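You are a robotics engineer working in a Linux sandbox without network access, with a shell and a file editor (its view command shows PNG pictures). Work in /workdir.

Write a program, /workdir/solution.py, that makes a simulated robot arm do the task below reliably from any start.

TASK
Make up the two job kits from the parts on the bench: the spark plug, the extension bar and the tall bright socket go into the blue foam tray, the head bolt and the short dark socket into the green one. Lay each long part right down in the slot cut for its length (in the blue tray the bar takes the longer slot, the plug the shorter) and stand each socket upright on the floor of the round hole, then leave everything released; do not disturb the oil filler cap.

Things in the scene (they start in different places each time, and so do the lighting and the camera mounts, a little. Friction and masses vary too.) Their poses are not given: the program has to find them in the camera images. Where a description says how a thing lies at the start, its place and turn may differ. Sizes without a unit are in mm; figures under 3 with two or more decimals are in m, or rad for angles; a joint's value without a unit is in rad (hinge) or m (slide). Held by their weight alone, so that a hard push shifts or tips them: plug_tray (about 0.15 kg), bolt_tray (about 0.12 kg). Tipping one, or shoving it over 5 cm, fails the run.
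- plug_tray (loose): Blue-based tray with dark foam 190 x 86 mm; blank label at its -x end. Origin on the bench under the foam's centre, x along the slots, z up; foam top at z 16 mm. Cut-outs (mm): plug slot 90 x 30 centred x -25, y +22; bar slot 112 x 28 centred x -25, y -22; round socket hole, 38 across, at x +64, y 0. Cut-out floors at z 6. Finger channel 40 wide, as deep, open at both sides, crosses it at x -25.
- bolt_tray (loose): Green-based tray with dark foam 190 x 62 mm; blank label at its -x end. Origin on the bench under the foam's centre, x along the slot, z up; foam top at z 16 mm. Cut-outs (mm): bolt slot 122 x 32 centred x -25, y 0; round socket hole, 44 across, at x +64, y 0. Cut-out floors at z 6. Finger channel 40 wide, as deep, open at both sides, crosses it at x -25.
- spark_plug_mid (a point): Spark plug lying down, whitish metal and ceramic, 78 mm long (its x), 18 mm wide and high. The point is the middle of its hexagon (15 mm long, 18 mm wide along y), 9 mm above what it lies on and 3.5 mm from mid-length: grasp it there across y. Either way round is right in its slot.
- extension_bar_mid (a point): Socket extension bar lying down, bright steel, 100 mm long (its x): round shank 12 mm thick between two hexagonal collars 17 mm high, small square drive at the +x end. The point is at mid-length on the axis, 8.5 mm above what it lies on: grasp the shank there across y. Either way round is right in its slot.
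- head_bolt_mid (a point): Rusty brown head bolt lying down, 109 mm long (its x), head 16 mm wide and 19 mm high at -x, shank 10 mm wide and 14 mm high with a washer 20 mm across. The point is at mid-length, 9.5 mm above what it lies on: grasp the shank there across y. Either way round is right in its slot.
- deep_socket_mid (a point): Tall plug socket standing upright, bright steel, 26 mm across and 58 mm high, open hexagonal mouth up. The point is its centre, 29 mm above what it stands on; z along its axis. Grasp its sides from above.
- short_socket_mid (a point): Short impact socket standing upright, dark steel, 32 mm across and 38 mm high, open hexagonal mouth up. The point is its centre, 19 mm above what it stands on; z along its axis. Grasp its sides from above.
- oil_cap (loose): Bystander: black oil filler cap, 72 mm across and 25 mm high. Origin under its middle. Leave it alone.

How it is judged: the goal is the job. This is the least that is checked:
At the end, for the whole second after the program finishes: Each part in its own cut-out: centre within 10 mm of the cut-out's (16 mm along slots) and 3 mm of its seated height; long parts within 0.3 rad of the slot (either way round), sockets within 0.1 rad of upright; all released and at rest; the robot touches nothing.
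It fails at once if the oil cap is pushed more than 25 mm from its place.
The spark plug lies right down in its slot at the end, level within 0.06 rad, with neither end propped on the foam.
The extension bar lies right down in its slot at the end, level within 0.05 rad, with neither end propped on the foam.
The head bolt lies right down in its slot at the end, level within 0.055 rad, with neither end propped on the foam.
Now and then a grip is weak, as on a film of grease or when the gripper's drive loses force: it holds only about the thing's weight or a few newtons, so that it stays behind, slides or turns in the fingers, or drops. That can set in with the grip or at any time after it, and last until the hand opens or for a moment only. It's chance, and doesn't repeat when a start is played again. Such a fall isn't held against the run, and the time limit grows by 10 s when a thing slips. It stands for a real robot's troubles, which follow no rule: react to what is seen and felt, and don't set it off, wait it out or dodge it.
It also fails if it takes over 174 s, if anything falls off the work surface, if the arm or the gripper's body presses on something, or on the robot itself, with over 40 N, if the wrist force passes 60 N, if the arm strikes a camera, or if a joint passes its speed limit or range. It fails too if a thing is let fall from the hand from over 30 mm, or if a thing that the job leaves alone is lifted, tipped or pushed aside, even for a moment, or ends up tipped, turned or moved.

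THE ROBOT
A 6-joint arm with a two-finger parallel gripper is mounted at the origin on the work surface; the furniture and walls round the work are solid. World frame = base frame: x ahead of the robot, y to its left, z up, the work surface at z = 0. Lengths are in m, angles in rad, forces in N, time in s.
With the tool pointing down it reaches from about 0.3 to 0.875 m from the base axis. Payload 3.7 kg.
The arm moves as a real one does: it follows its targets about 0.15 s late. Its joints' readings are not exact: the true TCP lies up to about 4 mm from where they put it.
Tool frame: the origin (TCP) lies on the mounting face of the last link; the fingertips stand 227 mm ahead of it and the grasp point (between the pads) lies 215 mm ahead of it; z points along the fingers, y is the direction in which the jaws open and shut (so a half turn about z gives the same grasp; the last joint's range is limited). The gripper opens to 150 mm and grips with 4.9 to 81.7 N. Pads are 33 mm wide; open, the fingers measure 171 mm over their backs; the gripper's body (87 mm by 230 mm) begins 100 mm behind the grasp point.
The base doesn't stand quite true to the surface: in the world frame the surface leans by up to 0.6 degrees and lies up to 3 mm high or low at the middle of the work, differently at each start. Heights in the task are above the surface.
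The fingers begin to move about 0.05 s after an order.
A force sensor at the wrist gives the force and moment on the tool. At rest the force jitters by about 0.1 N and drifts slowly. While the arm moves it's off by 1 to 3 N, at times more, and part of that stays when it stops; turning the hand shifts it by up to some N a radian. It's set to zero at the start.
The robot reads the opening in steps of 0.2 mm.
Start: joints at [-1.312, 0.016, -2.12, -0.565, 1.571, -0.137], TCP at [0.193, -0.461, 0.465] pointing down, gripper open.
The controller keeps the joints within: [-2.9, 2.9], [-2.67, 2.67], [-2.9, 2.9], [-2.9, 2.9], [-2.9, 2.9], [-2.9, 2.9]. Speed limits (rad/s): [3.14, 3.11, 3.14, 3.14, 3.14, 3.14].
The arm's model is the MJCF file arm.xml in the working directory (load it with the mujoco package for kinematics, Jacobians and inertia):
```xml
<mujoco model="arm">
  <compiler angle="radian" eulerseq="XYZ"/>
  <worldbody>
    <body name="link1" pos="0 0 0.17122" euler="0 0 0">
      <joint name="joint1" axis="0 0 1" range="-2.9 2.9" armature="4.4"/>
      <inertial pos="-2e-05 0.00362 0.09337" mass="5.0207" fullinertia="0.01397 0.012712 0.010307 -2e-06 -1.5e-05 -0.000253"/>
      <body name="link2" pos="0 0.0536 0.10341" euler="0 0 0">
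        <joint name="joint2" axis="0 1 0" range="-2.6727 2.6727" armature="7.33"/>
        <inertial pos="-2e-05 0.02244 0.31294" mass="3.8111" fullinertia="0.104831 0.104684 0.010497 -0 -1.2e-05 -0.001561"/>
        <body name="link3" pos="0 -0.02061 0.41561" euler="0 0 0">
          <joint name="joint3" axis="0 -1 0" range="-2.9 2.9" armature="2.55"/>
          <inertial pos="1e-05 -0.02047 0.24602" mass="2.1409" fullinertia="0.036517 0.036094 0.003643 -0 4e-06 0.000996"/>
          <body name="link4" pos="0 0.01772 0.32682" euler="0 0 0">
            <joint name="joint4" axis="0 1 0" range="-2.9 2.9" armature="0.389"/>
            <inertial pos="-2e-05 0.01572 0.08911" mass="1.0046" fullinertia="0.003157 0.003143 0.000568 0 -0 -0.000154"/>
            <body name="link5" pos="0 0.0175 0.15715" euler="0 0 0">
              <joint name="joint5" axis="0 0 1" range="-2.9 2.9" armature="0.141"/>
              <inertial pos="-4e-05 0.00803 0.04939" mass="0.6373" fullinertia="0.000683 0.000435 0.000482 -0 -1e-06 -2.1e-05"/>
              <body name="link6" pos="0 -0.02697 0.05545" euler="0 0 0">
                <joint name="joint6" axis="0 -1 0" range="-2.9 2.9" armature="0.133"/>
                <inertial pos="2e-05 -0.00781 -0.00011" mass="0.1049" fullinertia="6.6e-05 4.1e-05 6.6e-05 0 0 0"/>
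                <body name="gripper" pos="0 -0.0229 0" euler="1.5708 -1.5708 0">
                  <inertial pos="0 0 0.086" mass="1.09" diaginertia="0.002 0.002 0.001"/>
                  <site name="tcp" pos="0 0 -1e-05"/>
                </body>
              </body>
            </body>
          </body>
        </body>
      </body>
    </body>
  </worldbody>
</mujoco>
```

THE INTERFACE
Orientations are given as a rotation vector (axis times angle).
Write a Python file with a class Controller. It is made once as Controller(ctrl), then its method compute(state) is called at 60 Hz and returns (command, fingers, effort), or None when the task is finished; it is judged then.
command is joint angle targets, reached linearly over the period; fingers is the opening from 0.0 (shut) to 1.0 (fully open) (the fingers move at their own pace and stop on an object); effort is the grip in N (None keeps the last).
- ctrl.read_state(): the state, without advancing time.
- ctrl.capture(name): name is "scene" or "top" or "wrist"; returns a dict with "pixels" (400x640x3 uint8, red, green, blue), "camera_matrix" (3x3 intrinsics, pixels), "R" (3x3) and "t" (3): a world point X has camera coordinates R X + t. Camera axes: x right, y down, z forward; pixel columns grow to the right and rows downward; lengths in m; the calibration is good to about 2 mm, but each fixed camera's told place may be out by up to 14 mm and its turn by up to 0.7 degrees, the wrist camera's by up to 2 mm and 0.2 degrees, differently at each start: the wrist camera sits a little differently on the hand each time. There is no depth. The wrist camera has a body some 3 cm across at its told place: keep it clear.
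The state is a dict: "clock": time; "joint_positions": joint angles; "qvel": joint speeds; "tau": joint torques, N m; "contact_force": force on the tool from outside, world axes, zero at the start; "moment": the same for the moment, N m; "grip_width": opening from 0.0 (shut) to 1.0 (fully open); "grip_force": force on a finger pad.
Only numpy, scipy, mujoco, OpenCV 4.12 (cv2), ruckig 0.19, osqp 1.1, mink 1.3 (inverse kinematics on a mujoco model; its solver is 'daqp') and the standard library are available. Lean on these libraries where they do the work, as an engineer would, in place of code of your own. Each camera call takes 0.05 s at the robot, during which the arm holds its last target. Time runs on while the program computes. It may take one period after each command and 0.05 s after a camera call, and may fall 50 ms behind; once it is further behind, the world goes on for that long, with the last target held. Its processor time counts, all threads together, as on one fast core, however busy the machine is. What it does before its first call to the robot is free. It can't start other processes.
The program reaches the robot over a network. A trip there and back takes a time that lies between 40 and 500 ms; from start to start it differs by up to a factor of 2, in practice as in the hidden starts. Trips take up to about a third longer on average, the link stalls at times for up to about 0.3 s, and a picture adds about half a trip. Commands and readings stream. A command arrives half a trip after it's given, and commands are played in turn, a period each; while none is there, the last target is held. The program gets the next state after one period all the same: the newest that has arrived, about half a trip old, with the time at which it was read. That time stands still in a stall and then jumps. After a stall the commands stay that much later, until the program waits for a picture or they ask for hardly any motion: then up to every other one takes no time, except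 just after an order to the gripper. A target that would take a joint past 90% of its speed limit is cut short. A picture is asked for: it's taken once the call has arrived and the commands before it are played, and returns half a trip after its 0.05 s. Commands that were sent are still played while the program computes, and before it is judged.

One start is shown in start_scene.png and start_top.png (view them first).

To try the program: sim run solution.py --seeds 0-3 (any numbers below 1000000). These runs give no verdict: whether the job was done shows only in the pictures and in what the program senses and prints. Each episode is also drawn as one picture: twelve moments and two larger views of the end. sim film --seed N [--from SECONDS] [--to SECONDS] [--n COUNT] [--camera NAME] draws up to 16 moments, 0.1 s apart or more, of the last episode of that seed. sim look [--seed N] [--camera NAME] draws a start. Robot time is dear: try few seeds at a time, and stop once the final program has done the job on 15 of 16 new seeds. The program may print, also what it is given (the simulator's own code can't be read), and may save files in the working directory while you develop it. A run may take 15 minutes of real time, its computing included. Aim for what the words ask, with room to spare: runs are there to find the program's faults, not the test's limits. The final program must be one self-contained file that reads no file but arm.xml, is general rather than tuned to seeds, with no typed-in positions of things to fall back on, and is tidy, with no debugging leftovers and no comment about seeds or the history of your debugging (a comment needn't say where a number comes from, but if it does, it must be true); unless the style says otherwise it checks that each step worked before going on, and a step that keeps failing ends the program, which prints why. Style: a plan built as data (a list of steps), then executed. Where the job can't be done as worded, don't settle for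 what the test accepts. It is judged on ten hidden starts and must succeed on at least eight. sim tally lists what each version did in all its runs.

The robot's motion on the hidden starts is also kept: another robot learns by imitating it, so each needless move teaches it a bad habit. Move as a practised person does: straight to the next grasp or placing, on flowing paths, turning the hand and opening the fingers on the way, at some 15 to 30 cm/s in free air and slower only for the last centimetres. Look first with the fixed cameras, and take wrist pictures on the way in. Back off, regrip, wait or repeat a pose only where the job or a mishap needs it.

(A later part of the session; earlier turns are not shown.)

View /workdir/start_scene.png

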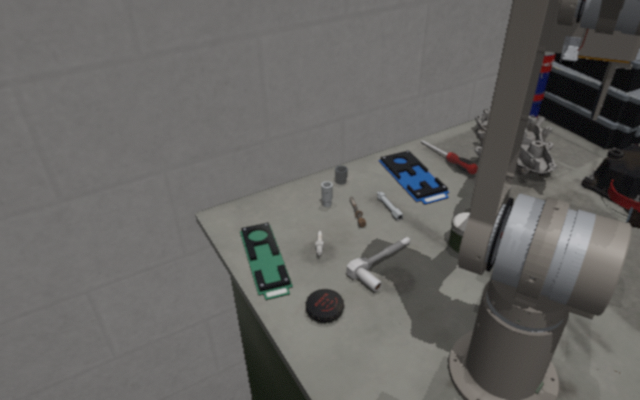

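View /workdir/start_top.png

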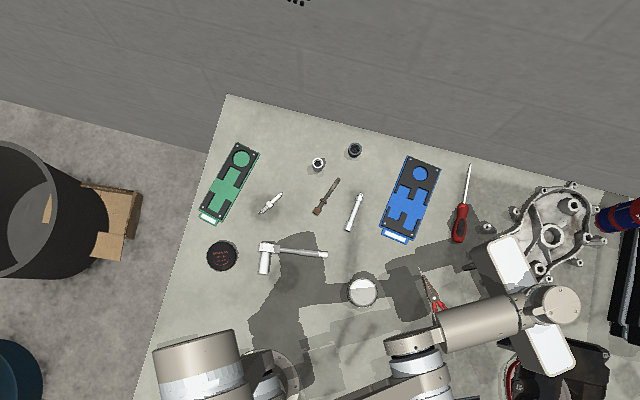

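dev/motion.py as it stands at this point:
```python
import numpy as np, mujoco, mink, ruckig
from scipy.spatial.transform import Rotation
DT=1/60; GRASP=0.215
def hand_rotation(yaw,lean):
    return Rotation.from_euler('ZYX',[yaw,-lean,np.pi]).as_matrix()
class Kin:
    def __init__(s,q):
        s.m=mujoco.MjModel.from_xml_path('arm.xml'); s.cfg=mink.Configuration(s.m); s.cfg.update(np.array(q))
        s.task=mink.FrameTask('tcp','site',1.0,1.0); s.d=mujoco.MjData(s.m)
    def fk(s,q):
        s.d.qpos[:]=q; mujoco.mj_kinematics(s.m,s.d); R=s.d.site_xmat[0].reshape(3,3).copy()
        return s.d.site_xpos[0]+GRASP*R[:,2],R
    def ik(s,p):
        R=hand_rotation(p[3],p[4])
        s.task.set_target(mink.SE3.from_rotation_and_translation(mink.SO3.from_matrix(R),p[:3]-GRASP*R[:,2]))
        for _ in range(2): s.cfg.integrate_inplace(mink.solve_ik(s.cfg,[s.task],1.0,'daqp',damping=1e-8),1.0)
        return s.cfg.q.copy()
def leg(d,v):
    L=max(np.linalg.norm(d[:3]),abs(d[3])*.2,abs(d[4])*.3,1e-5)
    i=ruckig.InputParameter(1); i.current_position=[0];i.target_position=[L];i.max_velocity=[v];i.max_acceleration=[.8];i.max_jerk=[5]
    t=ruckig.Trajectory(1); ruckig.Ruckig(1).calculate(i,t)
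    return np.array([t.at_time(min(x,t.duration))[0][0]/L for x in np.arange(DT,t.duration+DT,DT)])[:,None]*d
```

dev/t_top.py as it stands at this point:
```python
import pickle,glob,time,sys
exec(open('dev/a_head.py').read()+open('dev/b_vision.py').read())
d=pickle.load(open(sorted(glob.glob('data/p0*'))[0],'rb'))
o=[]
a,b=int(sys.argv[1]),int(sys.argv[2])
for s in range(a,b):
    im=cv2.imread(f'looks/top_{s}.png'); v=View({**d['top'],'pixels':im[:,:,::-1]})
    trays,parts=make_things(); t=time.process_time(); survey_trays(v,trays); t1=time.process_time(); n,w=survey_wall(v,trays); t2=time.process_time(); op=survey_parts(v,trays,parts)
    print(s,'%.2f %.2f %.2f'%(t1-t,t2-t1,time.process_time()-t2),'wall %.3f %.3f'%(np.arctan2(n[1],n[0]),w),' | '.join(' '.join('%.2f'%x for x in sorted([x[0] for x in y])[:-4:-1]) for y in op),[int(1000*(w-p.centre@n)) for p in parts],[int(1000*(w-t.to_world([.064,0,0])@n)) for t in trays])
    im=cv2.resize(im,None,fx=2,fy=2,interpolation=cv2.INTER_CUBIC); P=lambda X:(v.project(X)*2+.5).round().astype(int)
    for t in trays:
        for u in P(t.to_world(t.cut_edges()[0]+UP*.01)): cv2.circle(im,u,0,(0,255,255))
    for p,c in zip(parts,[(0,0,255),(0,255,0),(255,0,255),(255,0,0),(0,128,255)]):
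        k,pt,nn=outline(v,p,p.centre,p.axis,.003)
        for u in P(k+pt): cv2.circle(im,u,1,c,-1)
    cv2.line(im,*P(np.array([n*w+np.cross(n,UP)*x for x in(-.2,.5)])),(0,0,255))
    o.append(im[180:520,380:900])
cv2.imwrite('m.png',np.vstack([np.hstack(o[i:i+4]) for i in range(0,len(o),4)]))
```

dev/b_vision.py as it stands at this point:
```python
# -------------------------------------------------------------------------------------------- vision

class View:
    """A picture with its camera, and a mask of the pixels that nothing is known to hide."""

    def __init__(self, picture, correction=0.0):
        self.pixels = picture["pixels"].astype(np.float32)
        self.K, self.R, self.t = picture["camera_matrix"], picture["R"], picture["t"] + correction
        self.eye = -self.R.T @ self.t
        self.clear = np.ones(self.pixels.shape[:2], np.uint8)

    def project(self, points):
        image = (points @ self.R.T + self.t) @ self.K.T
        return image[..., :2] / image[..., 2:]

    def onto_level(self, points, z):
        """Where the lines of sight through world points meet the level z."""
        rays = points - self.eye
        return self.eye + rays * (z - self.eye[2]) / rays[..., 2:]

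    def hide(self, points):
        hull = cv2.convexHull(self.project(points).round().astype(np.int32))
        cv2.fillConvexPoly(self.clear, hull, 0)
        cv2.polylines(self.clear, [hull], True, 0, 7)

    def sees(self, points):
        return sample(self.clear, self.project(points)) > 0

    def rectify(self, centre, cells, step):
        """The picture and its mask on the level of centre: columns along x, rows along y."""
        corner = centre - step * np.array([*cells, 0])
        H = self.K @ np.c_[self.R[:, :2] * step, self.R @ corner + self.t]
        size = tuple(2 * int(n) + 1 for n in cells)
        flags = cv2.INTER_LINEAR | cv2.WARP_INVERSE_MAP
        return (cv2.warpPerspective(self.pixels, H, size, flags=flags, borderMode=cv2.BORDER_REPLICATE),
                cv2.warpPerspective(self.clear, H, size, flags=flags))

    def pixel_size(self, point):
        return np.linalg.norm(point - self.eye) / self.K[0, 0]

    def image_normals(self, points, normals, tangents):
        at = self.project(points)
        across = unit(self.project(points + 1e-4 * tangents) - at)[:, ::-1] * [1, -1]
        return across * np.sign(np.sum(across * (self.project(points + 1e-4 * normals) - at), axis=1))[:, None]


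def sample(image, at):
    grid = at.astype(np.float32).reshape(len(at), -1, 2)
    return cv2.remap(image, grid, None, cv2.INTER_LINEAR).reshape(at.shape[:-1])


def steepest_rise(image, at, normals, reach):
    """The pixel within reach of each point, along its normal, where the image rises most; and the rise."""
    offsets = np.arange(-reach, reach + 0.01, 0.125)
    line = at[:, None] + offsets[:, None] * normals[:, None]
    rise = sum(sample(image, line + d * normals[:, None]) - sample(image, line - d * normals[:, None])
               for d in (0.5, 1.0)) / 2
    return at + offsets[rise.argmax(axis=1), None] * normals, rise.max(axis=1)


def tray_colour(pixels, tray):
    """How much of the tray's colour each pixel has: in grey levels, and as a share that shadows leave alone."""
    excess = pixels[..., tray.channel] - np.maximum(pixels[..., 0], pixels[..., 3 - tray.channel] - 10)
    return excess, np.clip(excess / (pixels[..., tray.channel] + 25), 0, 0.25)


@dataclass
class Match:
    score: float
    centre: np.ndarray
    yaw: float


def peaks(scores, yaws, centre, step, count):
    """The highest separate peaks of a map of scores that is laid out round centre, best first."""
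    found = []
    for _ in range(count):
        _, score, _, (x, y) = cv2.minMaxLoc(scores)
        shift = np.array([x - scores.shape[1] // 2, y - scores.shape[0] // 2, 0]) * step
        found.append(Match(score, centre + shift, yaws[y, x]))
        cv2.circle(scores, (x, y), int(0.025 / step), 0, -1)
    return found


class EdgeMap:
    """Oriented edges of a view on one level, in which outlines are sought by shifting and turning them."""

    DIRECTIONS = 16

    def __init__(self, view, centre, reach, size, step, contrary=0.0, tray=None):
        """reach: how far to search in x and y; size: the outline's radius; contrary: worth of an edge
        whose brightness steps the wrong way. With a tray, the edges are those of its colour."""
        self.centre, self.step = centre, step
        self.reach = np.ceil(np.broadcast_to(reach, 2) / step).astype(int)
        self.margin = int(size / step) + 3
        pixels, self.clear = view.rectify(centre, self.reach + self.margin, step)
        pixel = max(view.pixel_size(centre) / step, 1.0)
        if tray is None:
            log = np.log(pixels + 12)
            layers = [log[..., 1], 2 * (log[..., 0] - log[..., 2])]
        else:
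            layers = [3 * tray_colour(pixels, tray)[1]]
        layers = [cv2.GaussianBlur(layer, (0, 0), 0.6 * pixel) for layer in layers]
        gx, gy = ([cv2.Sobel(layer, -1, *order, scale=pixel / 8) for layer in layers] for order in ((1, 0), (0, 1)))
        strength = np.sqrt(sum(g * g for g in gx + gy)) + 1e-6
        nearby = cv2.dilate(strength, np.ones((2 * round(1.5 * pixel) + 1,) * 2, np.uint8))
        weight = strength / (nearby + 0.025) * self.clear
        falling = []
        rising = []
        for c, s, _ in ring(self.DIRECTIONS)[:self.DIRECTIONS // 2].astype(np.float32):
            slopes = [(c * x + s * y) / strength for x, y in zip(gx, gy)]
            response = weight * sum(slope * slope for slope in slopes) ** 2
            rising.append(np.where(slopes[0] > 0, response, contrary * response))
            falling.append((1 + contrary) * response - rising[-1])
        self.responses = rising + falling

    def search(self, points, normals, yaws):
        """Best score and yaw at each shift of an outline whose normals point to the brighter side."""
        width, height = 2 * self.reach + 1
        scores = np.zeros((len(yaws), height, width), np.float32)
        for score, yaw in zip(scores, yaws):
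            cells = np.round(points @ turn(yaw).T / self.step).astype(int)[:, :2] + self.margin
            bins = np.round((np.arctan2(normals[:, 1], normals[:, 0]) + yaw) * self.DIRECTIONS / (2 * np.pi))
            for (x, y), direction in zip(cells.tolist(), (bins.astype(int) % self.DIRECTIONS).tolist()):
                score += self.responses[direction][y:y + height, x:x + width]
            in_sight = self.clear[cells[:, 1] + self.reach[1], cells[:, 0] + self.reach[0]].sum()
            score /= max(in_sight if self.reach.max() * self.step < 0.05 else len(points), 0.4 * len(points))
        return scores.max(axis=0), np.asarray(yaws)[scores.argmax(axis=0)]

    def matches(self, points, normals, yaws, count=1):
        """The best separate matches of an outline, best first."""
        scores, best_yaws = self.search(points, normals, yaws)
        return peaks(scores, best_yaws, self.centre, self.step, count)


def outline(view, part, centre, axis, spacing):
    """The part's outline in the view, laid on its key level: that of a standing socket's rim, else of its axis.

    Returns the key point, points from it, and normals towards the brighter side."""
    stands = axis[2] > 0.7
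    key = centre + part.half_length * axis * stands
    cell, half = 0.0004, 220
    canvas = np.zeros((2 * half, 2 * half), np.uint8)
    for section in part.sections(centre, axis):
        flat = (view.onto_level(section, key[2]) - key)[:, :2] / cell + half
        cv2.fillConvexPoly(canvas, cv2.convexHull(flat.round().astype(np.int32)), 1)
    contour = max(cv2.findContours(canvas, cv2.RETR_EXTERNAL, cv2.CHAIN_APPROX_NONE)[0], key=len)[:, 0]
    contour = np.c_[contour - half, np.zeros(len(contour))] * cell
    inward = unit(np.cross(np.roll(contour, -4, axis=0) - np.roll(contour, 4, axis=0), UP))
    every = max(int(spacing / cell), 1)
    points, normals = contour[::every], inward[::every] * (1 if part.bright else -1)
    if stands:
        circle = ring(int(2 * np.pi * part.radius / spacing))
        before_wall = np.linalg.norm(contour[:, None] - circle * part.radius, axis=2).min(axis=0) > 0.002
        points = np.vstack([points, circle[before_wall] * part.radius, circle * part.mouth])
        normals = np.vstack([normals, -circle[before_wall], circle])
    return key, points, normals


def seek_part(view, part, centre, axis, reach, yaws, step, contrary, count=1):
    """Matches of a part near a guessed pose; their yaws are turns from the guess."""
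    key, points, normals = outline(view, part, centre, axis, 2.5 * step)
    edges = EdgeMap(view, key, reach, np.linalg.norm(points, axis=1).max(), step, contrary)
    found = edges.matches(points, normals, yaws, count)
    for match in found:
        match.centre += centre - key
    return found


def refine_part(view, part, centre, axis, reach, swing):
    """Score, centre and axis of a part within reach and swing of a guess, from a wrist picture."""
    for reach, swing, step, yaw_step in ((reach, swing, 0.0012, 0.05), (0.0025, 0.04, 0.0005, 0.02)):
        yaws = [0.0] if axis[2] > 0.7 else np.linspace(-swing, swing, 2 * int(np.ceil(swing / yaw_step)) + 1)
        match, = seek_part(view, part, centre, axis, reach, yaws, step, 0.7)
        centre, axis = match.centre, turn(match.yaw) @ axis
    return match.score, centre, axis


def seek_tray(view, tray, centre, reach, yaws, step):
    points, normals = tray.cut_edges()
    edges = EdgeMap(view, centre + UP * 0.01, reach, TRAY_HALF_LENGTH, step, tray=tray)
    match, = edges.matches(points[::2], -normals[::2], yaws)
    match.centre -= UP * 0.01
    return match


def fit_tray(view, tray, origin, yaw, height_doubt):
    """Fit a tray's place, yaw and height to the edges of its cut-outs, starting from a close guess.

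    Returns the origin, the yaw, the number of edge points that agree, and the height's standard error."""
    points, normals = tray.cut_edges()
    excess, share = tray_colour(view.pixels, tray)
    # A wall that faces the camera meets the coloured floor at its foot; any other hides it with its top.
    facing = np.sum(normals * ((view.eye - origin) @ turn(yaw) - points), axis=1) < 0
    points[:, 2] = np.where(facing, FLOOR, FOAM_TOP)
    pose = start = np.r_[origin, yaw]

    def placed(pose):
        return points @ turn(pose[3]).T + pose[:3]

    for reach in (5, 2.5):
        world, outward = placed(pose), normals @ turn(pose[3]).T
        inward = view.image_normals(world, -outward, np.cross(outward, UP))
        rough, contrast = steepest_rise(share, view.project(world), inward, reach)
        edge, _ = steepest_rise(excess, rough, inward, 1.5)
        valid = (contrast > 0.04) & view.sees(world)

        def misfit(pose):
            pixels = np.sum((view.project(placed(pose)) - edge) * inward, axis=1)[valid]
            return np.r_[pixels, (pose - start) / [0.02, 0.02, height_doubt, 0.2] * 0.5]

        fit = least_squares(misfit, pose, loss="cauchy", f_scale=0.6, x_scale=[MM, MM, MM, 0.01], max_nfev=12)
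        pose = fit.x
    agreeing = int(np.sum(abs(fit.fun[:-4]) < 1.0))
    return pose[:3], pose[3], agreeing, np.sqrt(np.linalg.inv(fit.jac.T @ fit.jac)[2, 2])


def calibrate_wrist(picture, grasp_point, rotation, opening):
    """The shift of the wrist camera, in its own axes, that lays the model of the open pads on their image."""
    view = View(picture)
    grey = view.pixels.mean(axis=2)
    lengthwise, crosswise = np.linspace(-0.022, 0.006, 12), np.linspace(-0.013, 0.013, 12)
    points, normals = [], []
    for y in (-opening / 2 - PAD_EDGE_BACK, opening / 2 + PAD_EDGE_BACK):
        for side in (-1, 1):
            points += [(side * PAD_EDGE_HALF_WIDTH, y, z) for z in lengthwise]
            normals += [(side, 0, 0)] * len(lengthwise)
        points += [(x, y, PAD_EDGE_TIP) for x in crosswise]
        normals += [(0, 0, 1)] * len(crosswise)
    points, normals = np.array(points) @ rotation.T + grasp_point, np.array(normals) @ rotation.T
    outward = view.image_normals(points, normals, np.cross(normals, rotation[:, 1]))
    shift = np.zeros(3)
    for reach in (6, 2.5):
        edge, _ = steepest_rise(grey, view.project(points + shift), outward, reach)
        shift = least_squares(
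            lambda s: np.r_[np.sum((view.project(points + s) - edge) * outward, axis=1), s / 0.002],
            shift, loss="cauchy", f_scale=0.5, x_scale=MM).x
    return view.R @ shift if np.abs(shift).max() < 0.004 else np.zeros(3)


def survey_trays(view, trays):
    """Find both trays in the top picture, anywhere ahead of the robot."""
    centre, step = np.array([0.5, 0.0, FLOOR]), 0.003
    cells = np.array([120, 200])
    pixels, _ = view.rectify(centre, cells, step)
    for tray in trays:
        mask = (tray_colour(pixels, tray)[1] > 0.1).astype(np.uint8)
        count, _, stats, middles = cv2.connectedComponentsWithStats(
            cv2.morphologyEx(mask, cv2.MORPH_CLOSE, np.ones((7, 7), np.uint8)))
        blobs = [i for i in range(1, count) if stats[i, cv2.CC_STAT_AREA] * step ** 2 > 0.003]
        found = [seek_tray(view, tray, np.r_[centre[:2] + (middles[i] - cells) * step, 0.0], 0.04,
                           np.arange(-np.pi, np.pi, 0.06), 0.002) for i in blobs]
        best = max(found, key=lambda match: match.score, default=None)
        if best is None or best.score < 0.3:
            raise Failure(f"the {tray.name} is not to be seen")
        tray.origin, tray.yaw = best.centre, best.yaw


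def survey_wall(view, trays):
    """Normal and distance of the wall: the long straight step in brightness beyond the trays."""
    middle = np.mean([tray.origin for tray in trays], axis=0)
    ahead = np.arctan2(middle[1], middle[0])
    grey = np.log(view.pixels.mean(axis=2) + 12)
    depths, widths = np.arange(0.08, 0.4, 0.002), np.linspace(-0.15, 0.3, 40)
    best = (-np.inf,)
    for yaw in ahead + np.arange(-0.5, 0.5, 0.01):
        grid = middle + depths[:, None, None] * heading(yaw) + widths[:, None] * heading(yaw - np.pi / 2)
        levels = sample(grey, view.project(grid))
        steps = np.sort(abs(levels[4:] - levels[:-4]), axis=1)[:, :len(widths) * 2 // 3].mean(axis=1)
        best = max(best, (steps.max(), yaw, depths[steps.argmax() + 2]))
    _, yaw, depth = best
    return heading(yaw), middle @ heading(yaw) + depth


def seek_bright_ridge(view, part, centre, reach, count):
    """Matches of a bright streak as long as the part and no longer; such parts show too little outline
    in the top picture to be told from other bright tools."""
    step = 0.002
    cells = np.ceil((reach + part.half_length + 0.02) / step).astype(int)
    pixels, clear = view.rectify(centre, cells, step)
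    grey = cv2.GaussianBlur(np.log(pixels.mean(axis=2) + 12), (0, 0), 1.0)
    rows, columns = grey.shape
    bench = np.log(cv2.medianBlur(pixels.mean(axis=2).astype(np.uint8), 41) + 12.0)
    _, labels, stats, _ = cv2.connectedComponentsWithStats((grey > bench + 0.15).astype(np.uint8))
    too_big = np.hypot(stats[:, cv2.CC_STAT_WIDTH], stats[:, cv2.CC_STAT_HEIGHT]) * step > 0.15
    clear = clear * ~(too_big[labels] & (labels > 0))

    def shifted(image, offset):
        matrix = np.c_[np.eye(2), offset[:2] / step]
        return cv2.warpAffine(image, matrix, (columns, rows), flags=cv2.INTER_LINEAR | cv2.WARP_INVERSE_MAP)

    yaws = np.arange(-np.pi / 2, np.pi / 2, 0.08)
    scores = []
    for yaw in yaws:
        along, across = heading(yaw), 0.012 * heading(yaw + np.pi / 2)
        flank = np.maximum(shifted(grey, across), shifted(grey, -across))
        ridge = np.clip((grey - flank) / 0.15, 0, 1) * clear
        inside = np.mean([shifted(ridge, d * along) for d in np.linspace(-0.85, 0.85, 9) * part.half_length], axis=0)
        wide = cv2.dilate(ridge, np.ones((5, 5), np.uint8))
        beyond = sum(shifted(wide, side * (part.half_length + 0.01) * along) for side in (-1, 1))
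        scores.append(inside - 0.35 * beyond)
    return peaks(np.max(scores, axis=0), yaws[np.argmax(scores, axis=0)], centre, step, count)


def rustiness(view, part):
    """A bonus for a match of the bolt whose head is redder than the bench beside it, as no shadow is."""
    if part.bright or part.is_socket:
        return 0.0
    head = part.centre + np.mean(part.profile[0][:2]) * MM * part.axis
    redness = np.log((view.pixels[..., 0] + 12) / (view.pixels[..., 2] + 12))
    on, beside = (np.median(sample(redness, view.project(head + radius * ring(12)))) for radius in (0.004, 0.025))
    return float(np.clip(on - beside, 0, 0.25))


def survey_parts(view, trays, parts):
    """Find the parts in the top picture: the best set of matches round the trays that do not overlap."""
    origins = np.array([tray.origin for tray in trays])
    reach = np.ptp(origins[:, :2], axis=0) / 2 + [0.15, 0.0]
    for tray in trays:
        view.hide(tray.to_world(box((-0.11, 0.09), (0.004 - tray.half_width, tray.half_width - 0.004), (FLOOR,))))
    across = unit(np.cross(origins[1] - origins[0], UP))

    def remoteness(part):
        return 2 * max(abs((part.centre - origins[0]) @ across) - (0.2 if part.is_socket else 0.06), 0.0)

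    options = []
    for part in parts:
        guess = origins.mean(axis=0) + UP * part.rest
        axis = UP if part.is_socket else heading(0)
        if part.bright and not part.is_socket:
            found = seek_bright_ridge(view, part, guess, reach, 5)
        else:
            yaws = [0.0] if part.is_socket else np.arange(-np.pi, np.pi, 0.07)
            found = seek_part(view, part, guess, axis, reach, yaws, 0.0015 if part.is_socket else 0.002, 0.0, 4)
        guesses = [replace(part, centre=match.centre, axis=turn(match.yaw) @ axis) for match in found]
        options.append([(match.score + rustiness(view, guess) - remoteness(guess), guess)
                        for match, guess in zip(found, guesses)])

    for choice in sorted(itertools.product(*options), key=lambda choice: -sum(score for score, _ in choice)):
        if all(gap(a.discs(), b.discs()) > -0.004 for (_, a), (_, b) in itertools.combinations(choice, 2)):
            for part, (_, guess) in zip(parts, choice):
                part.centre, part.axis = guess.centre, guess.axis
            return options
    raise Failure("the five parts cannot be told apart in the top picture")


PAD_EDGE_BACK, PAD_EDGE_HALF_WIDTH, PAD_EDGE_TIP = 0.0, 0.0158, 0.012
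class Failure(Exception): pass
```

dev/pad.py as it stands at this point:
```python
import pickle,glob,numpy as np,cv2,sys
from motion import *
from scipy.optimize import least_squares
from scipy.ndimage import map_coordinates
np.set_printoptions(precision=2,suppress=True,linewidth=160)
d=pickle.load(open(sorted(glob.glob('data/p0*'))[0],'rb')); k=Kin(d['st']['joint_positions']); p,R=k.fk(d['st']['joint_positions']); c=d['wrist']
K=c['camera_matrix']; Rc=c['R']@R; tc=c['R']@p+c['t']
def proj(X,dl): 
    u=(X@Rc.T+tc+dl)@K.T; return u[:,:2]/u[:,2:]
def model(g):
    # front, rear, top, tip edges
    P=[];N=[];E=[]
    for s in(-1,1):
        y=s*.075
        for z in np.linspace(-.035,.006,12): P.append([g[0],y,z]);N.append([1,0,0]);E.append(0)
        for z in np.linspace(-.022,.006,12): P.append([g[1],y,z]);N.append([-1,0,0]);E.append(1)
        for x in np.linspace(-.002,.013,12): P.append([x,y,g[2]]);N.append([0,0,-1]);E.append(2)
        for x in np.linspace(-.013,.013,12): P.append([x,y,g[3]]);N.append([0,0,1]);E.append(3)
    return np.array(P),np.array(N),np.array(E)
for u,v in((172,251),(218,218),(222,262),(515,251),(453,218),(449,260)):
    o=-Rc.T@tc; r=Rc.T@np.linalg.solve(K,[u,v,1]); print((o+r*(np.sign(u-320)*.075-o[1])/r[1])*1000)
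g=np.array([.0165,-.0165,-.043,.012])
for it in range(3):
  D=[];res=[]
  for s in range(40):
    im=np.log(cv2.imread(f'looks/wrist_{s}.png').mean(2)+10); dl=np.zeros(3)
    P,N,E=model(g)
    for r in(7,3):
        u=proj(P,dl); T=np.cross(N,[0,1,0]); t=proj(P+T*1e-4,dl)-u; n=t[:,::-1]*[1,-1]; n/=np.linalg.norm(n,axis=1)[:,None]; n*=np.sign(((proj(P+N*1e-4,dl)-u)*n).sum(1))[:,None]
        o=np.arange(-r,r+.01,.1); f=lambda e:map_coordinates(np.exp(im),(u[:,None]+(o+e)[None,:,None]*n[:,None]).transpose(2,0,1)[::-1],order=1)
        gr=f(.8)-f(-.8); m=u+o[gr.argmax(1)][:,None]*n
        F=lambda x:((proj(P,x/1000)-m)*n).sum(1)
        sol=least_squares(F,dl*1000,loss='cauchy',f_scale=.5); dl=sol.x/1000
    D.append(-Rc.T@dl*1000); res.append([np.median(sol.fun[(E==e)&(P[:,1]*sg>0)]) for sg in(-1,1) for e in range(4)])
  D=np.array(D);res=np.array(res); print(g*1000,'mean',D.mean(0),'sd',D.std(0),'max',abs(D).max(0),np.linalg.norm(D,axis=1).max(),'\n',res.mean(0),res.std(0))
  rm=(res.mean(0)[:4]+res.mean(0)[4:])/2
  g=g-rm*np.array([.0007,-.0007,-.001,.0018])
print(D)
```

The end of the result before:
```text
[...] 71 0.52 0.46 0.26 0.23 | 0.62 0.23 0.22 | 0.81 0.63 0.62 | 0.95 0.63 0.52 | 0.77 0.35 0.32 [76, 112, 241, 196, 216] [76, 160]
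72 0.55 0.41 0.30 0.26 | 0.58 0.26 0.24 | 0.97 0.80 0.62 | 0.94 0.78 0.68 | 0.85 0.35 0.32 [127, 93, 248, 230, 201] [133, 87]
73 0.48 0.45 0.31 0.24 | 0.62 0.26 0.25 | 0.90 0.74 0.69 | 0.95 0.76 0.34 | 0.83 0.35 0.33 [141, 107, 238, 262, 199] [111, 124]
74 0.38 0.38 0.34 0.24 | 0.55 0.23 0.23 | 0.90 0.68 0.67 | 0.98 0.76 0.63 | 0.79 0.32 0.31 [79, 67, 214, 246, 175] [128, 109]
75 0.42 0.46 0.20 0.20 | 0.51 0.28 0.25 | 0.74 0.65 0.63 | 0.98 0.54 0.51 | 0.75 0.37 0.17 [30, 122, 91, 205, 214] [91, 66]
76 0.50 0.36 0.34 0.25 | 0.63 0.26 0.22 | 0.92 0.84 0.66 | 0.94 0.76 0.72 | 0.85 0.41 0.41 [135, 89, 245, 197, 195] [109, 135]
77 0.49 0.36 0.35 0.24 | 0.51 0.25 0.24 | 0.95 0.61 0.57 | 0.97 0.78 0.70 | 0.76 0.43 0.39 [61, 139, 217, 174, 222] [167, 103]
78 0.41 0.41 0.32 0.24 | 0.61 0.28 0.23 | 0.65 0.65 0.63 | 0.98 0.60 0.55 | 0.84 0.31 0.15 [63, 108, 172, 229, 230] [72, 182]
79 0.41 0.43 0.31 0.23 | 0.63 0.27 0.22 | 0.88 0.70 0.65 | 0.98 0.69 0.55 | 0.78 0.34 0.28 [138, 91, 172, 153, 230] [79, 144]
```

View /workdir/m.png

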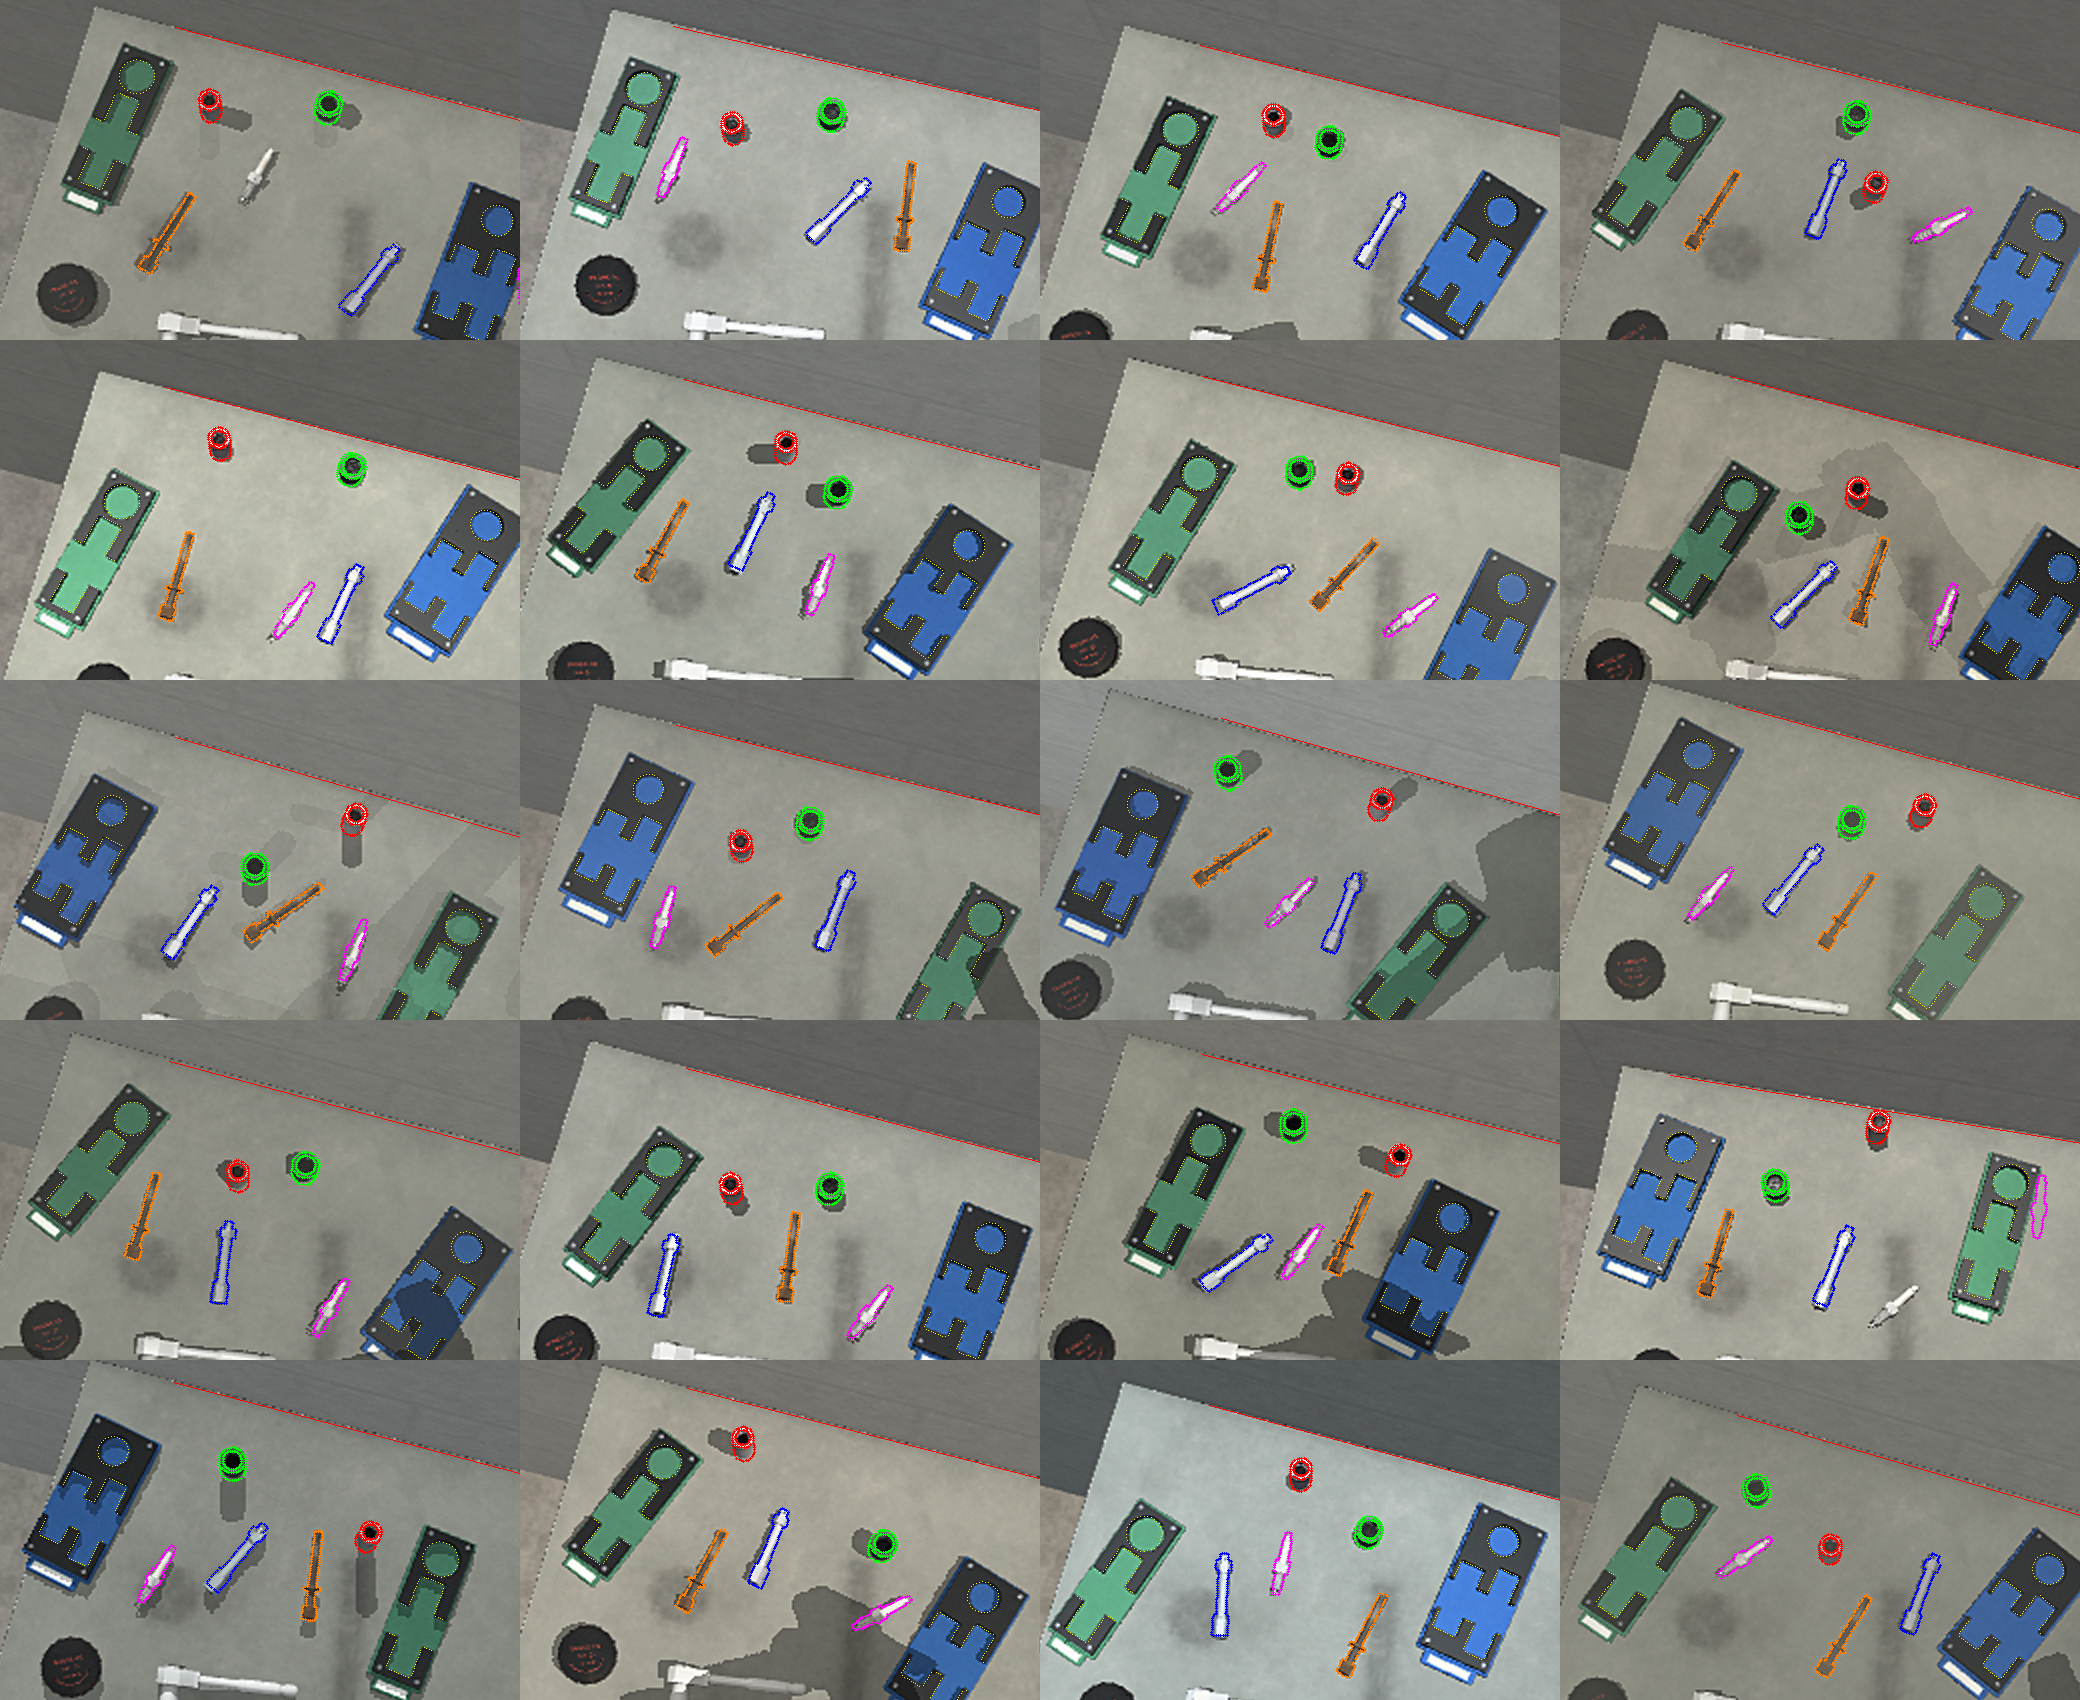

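```bash
cd /workdir; python - <<'E'
s=open('dev/b_vision.py').read()
s=s.replace("    clear = clear * ~(too_big[labels] & (labels > 0))\n","    weight = np.float32(clear * ~(too_big[labels] & (labels > 0)) * np.clip(0.5 + (grey - bench) / 0.3, 0.4, 1))\n")
s=s.replace("ridge = np.clip((grey - flank) / 0.15, 0, 1) * clear","ridge = np.clip((grey - flank) / 0.12, 0, 1) * weight")
s=s.replace("box((-0.11, 0.09), (0.004 - tray.half_width, tray.half_width - 0.004), (FLOOR,))","box((-0.11, 0.095), (-tray.half_width, tray.half_width), (FLOOR,))")
s=s.replace("PAD_EDGE_BACK, PAD_EDGE_HALF_WIDTH, PAD_EDGE_TIP = 0.0,","PAD_EDGE_BACK, PAD_EDGE_HALF_WIDTH, PAD_EDGE_TIP = 0.0012,")
open('dev/b_vision.py','w').write(s)
E
python dev/t_top.py 0 80 | cut -d'|' -f3,4,5 | awk '{print NR-1,$1,$2,$3,"|",$5,$6,"|",$(NF-4)}' | column -c 200
cat > dev/t_w.py <<'E'
import pickle,glob,time,sys
sys.path.insert(0,'dev')
from motion import Kin
exec(open('dev/a_head.py').read()+open('dev/b_vision.py').read())
np.set_printoptions(precision=2,suppress=True,linewidth=160)
pics,log=pickle.load(open(sorted(glob.glob('data/p1*'))[-1],'rb'))
k=Kin(log[0][1]); W=[c for c in pics if c['name']=='wrist']
p,R=k.fk(W[0]['st']['joint_positions'])
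D=np.array([-R.T@W[0]['R'].T@calibrate_wrist({**W[0],'pixels':cv2.imread(f'looks/wrist_{s}.png')[:,:,::-1]},p,R,.15) for s in range(40)])*1000
print(D.mean(0),D.std(0),abs(D).max(0))
corr=calibrate_wrist(W[0],p,R,.15); print(-R.T@W[0]['R'].T@corr*1000)
trays,parts=make_things(); v=View(pics[0]); survey_trays(v,trays); survey_parts(v,trays,parts)
for t in trays: print(t.origin*1000,t.yaw)
for c in W:
    v=View(c,corr); Rm=W[0]['R']@R; Rt=c['R'].T@Rm; pt=c['R'].T@(W[0]['R']@p+W[0]['t']-c['t']); w=c['st']['grip_width']*.075
    v.clear[285:]=0
    for sg in(-1,1): v.hide(box((-.0165,.0165),(sg*w,sg*(w+.0105)),(-.1,.012))@Rt.T+pt)
    print('--',c['st']['clock'])
    for t in trays:
        if v.sees(t.to_world(t.cut_edges()[0])).mean()>.2:
            t0=time.process_time();m=seek_tray(v,t,t.origin,.035,t.yaw+np.linspace(-.06,.06,5),.0015); o,y,n,sd=fit_tray(v,t,m.centre,m.yaw,.005); print(t.name,'%.2f'%m.score,m.centre*1000,o*1000,'%.4f'%y,n,'%.2f'%(sd*1000),'%.3f'%(time.process_time()-t0))
    for q in parts:
        if v.sees(q.centre+np.outer([-1,0,1],q.axis)*q.half_length).all():
            t0=time.process_time(); r=[refine_part(v,q,q.centre+[-.016,0,.002],a,.02,.15) for a in ([q.axis] if q.is_socket else [q.axis,-q.axis])]; print('    ',q.name,['%.2f'%x[0] for x in r],r[0][1]*1000,'%.3f'%np.arctan2(r[0][2][1],r[0][2][0]),'%.3f'%(time.process_time()-t0))
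E
python dev/t_w.py
```

```text
[-0.86 -0.89  0.09] [0.91 0.79 0.85] [3.22 2.44 1.63]
[-0.01 -1.4   0.33]
[523.6   61.18   0.  ] -0.6815926535897909
[ 389.14 -323.93    0.  ] -0.4415926535897907
-- 0.45
green tray 0.71 [ 384.64 -316.43    0.  ] [ 383.35 -317.56    3.79] -0.4473 63 4.46 0.011
-- 2.2
green tray 0.67 [ 381.64 -317.93    0.  ] [ 382.58 -318.38    2.41] -0.4484 96 0.98 0.010
     tall socket ['0.50'] [ 545.17 -139.87   31.  ] 0.000 0.006
-- 2.7833
green tray 0.71 [ 381.64 -317.93    0.  ] [ 382.61 -318.4     2.45] -0.4480 95 0.94 0.009
     tall socket ['0.51'] [ 545.17 -139.37   31.  ] 0.000 0.006
     extension bar ['0.57', '0.45'] [ 414.37 -213.37   10.5 ] -0.191 0.016
-- 3.9333
blue tray 0.38 [508.6   68.68   0.  ] [509.49  61.5    7.17] -0.6782 75 1.51 0.012
green tray 0.57 [ 383.14 -317.93    0.  ] [ 382.8  -317.87    2.55] -0.4377 63 2.38 0.011
     tall socket ['0.62'] [ 544.67 -140.37   31.  ] 0.000 0.003
     spark plug ['0.48', '0.38'] [ 438.57 -159.37   11.  ] -0.301 0.012
     extension bar ['0.60', '0.46'] [ 414.37 -214.07   10.5 ] -0.191 0.016
     head bolt ['0.59', '0.39'] [504.47 -51.87  11.5 ] -0.832 0.018
-- 4.5083
blue tray 0.37 [510.1   68.68   0.  ] [509.5   61.49   7.18] -0.6770 78 1.84 0.013
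green tray 0.57 [ 383.14 -317.93    0.  ] [ 382.58 -318.82    0.97] -0.4365 68 2.03 0.011
     tall socket ['0.62'] [ 544.67 -140.87   31.  ] 0.000 0.003
     spark plug ['0.48', '0.38'] [ 438.57 -159.37   11.  ] -0.301 0.011
     extension bar ['0.61', '0.47'] [ 414.37 -214.07   10.5 ] -0.191 0.015
     head bolt ['0.59', '0.38'] [504.47 -51.87  11.5 ] -0.832 0.017
-- 5.65
blue tray 0.59 [508.6   67.18   0.  ] [510.43  61.81   6.34] -0.6681 63 1.95 0.010
green tray 0.49 [ 380.14 -322.43    0.  ] [ 385.2  -316.63    5.49] -0.4339 37 4.54 0.011
     tall socket ['0.48'] [ 544.87 -141.07   31.  ] 0.000 0.003
     short socket ['0.64'] [ 619.47 -100.37   21.  ] 0.000 0.003
-- 6.225
blue tray 0.57 [508.6   67.18   0.  ] [510.66  61.65   6.89] -0.6712 65 1.92 0.010
green tray 0.49 [ 380.14 -322.43    0.  ] [ 385.19 -317.09    5.04] -0.4309 33 4.72 0.011
     tall socket ['0.49'] [ 544.87 -141.07   31.  ] 0.000 0.003
     short socket ['0.63'] [ 619.47 -100.37   21.  ] 0.000 0.003
-- 7.3333
blue tray 0.74 [510.1   65.68   0.  ] [510.09  62.86   4.54] -0.6677 81 1.38 0.009
green tray 0.51 [ 405.64 -301.43    0.  ] [ 406.17 -297.88   -1.75] -0.4417 27 10.95 0.011
     tall socket ['0.61'] [ 544.87 -141.07   31.  ] 0.000 0.003
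     short socket ['0.67'] [ 619.47 -100.37   21.  ] 0.000 0.003
     spark plug ['0.50', '0.39'] [ 439.07 -160.07   11.  ] -0.291 0.011
     extension bar ['0.50', '0.47'] [ 414.37 -214.57   10.5 ] -0.191 0.016
-- 7.8917
blue tray 0.75 [510.1   65.68   0.  ] [510.03  62.87   4.46] -0.6667 86 1.39 0.010
green tray 0.51 [ 405.64 -301.43    0.  ] [ 405.7  -300.51   -3.55] -0.4556 17 5.55 0.011
     tall socket ['0.61'] [ 544.87 -141.07   31.  ] 0.000 0.003
     spark plug ['0.52', '0.41'] [ 439.07 -160.07   11.  ] -0.291 0.011
     extension bar ['0.49', '0.46'] [ 414.37 -214.57   10.5 ] -0.191 0.014
-- 9.0667
blue tray 0.59 [510.1   62.68   0.  ] [510.36  62.74   3.76] -0.6618 89 1.09 0.010
     tall socket ['0.59'] [ 545.87 -140.87   31.  ] 0.000 0.006
     spark plug ['0.46', '0.34'] [ 439.07 -159.57   11.  ] -0.291 0.011
     head bolt ['0.60', '0.42'] [506.87 -51.87  11.5 ] -0.762 0.015
-- 9.6583
blue tray 0.55 [510.1   62.68   0.  ] [510.52  62.88   4.31] -0.6641 86 1.12 0.009
     tall socket ['0.57'] [ 545.87 -140.87   31.  ] 0.000 0.006
     spark plug ['0.54', '0.27'] [ 440.07 -159.57   11.  ] -0.311 0.011
     head bolt ['0.61', '0.40'] [506.87 -51.87  11.5 ] -0.762 0.015
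-- 10.8167
blue tray 0.37 [513.1   67.18   0.  ] [513.82  66.12   9.15] -0.7430 28 3.17 0.011
     tall socket ['0.50'] [ 545.37 -141.57   31.  ] 0.000 0.004
     short socket ['0.64'] [ 619.97 -100.57   21.  ] 0.000 0.003
-- 11.3833
blue tray 0.34 [513.1   67.18   0.  ] [513.98  65.9   10.23] -0.7432 26 3.34 0.011
     tall socket ['0.49'] [ 545.37 -141.57   31.  ] 0.000 0.004
     short socket ['0.64'] [ 619.97 -100.57   21.  ] 0.000 0.003
bash: column: command not found
```

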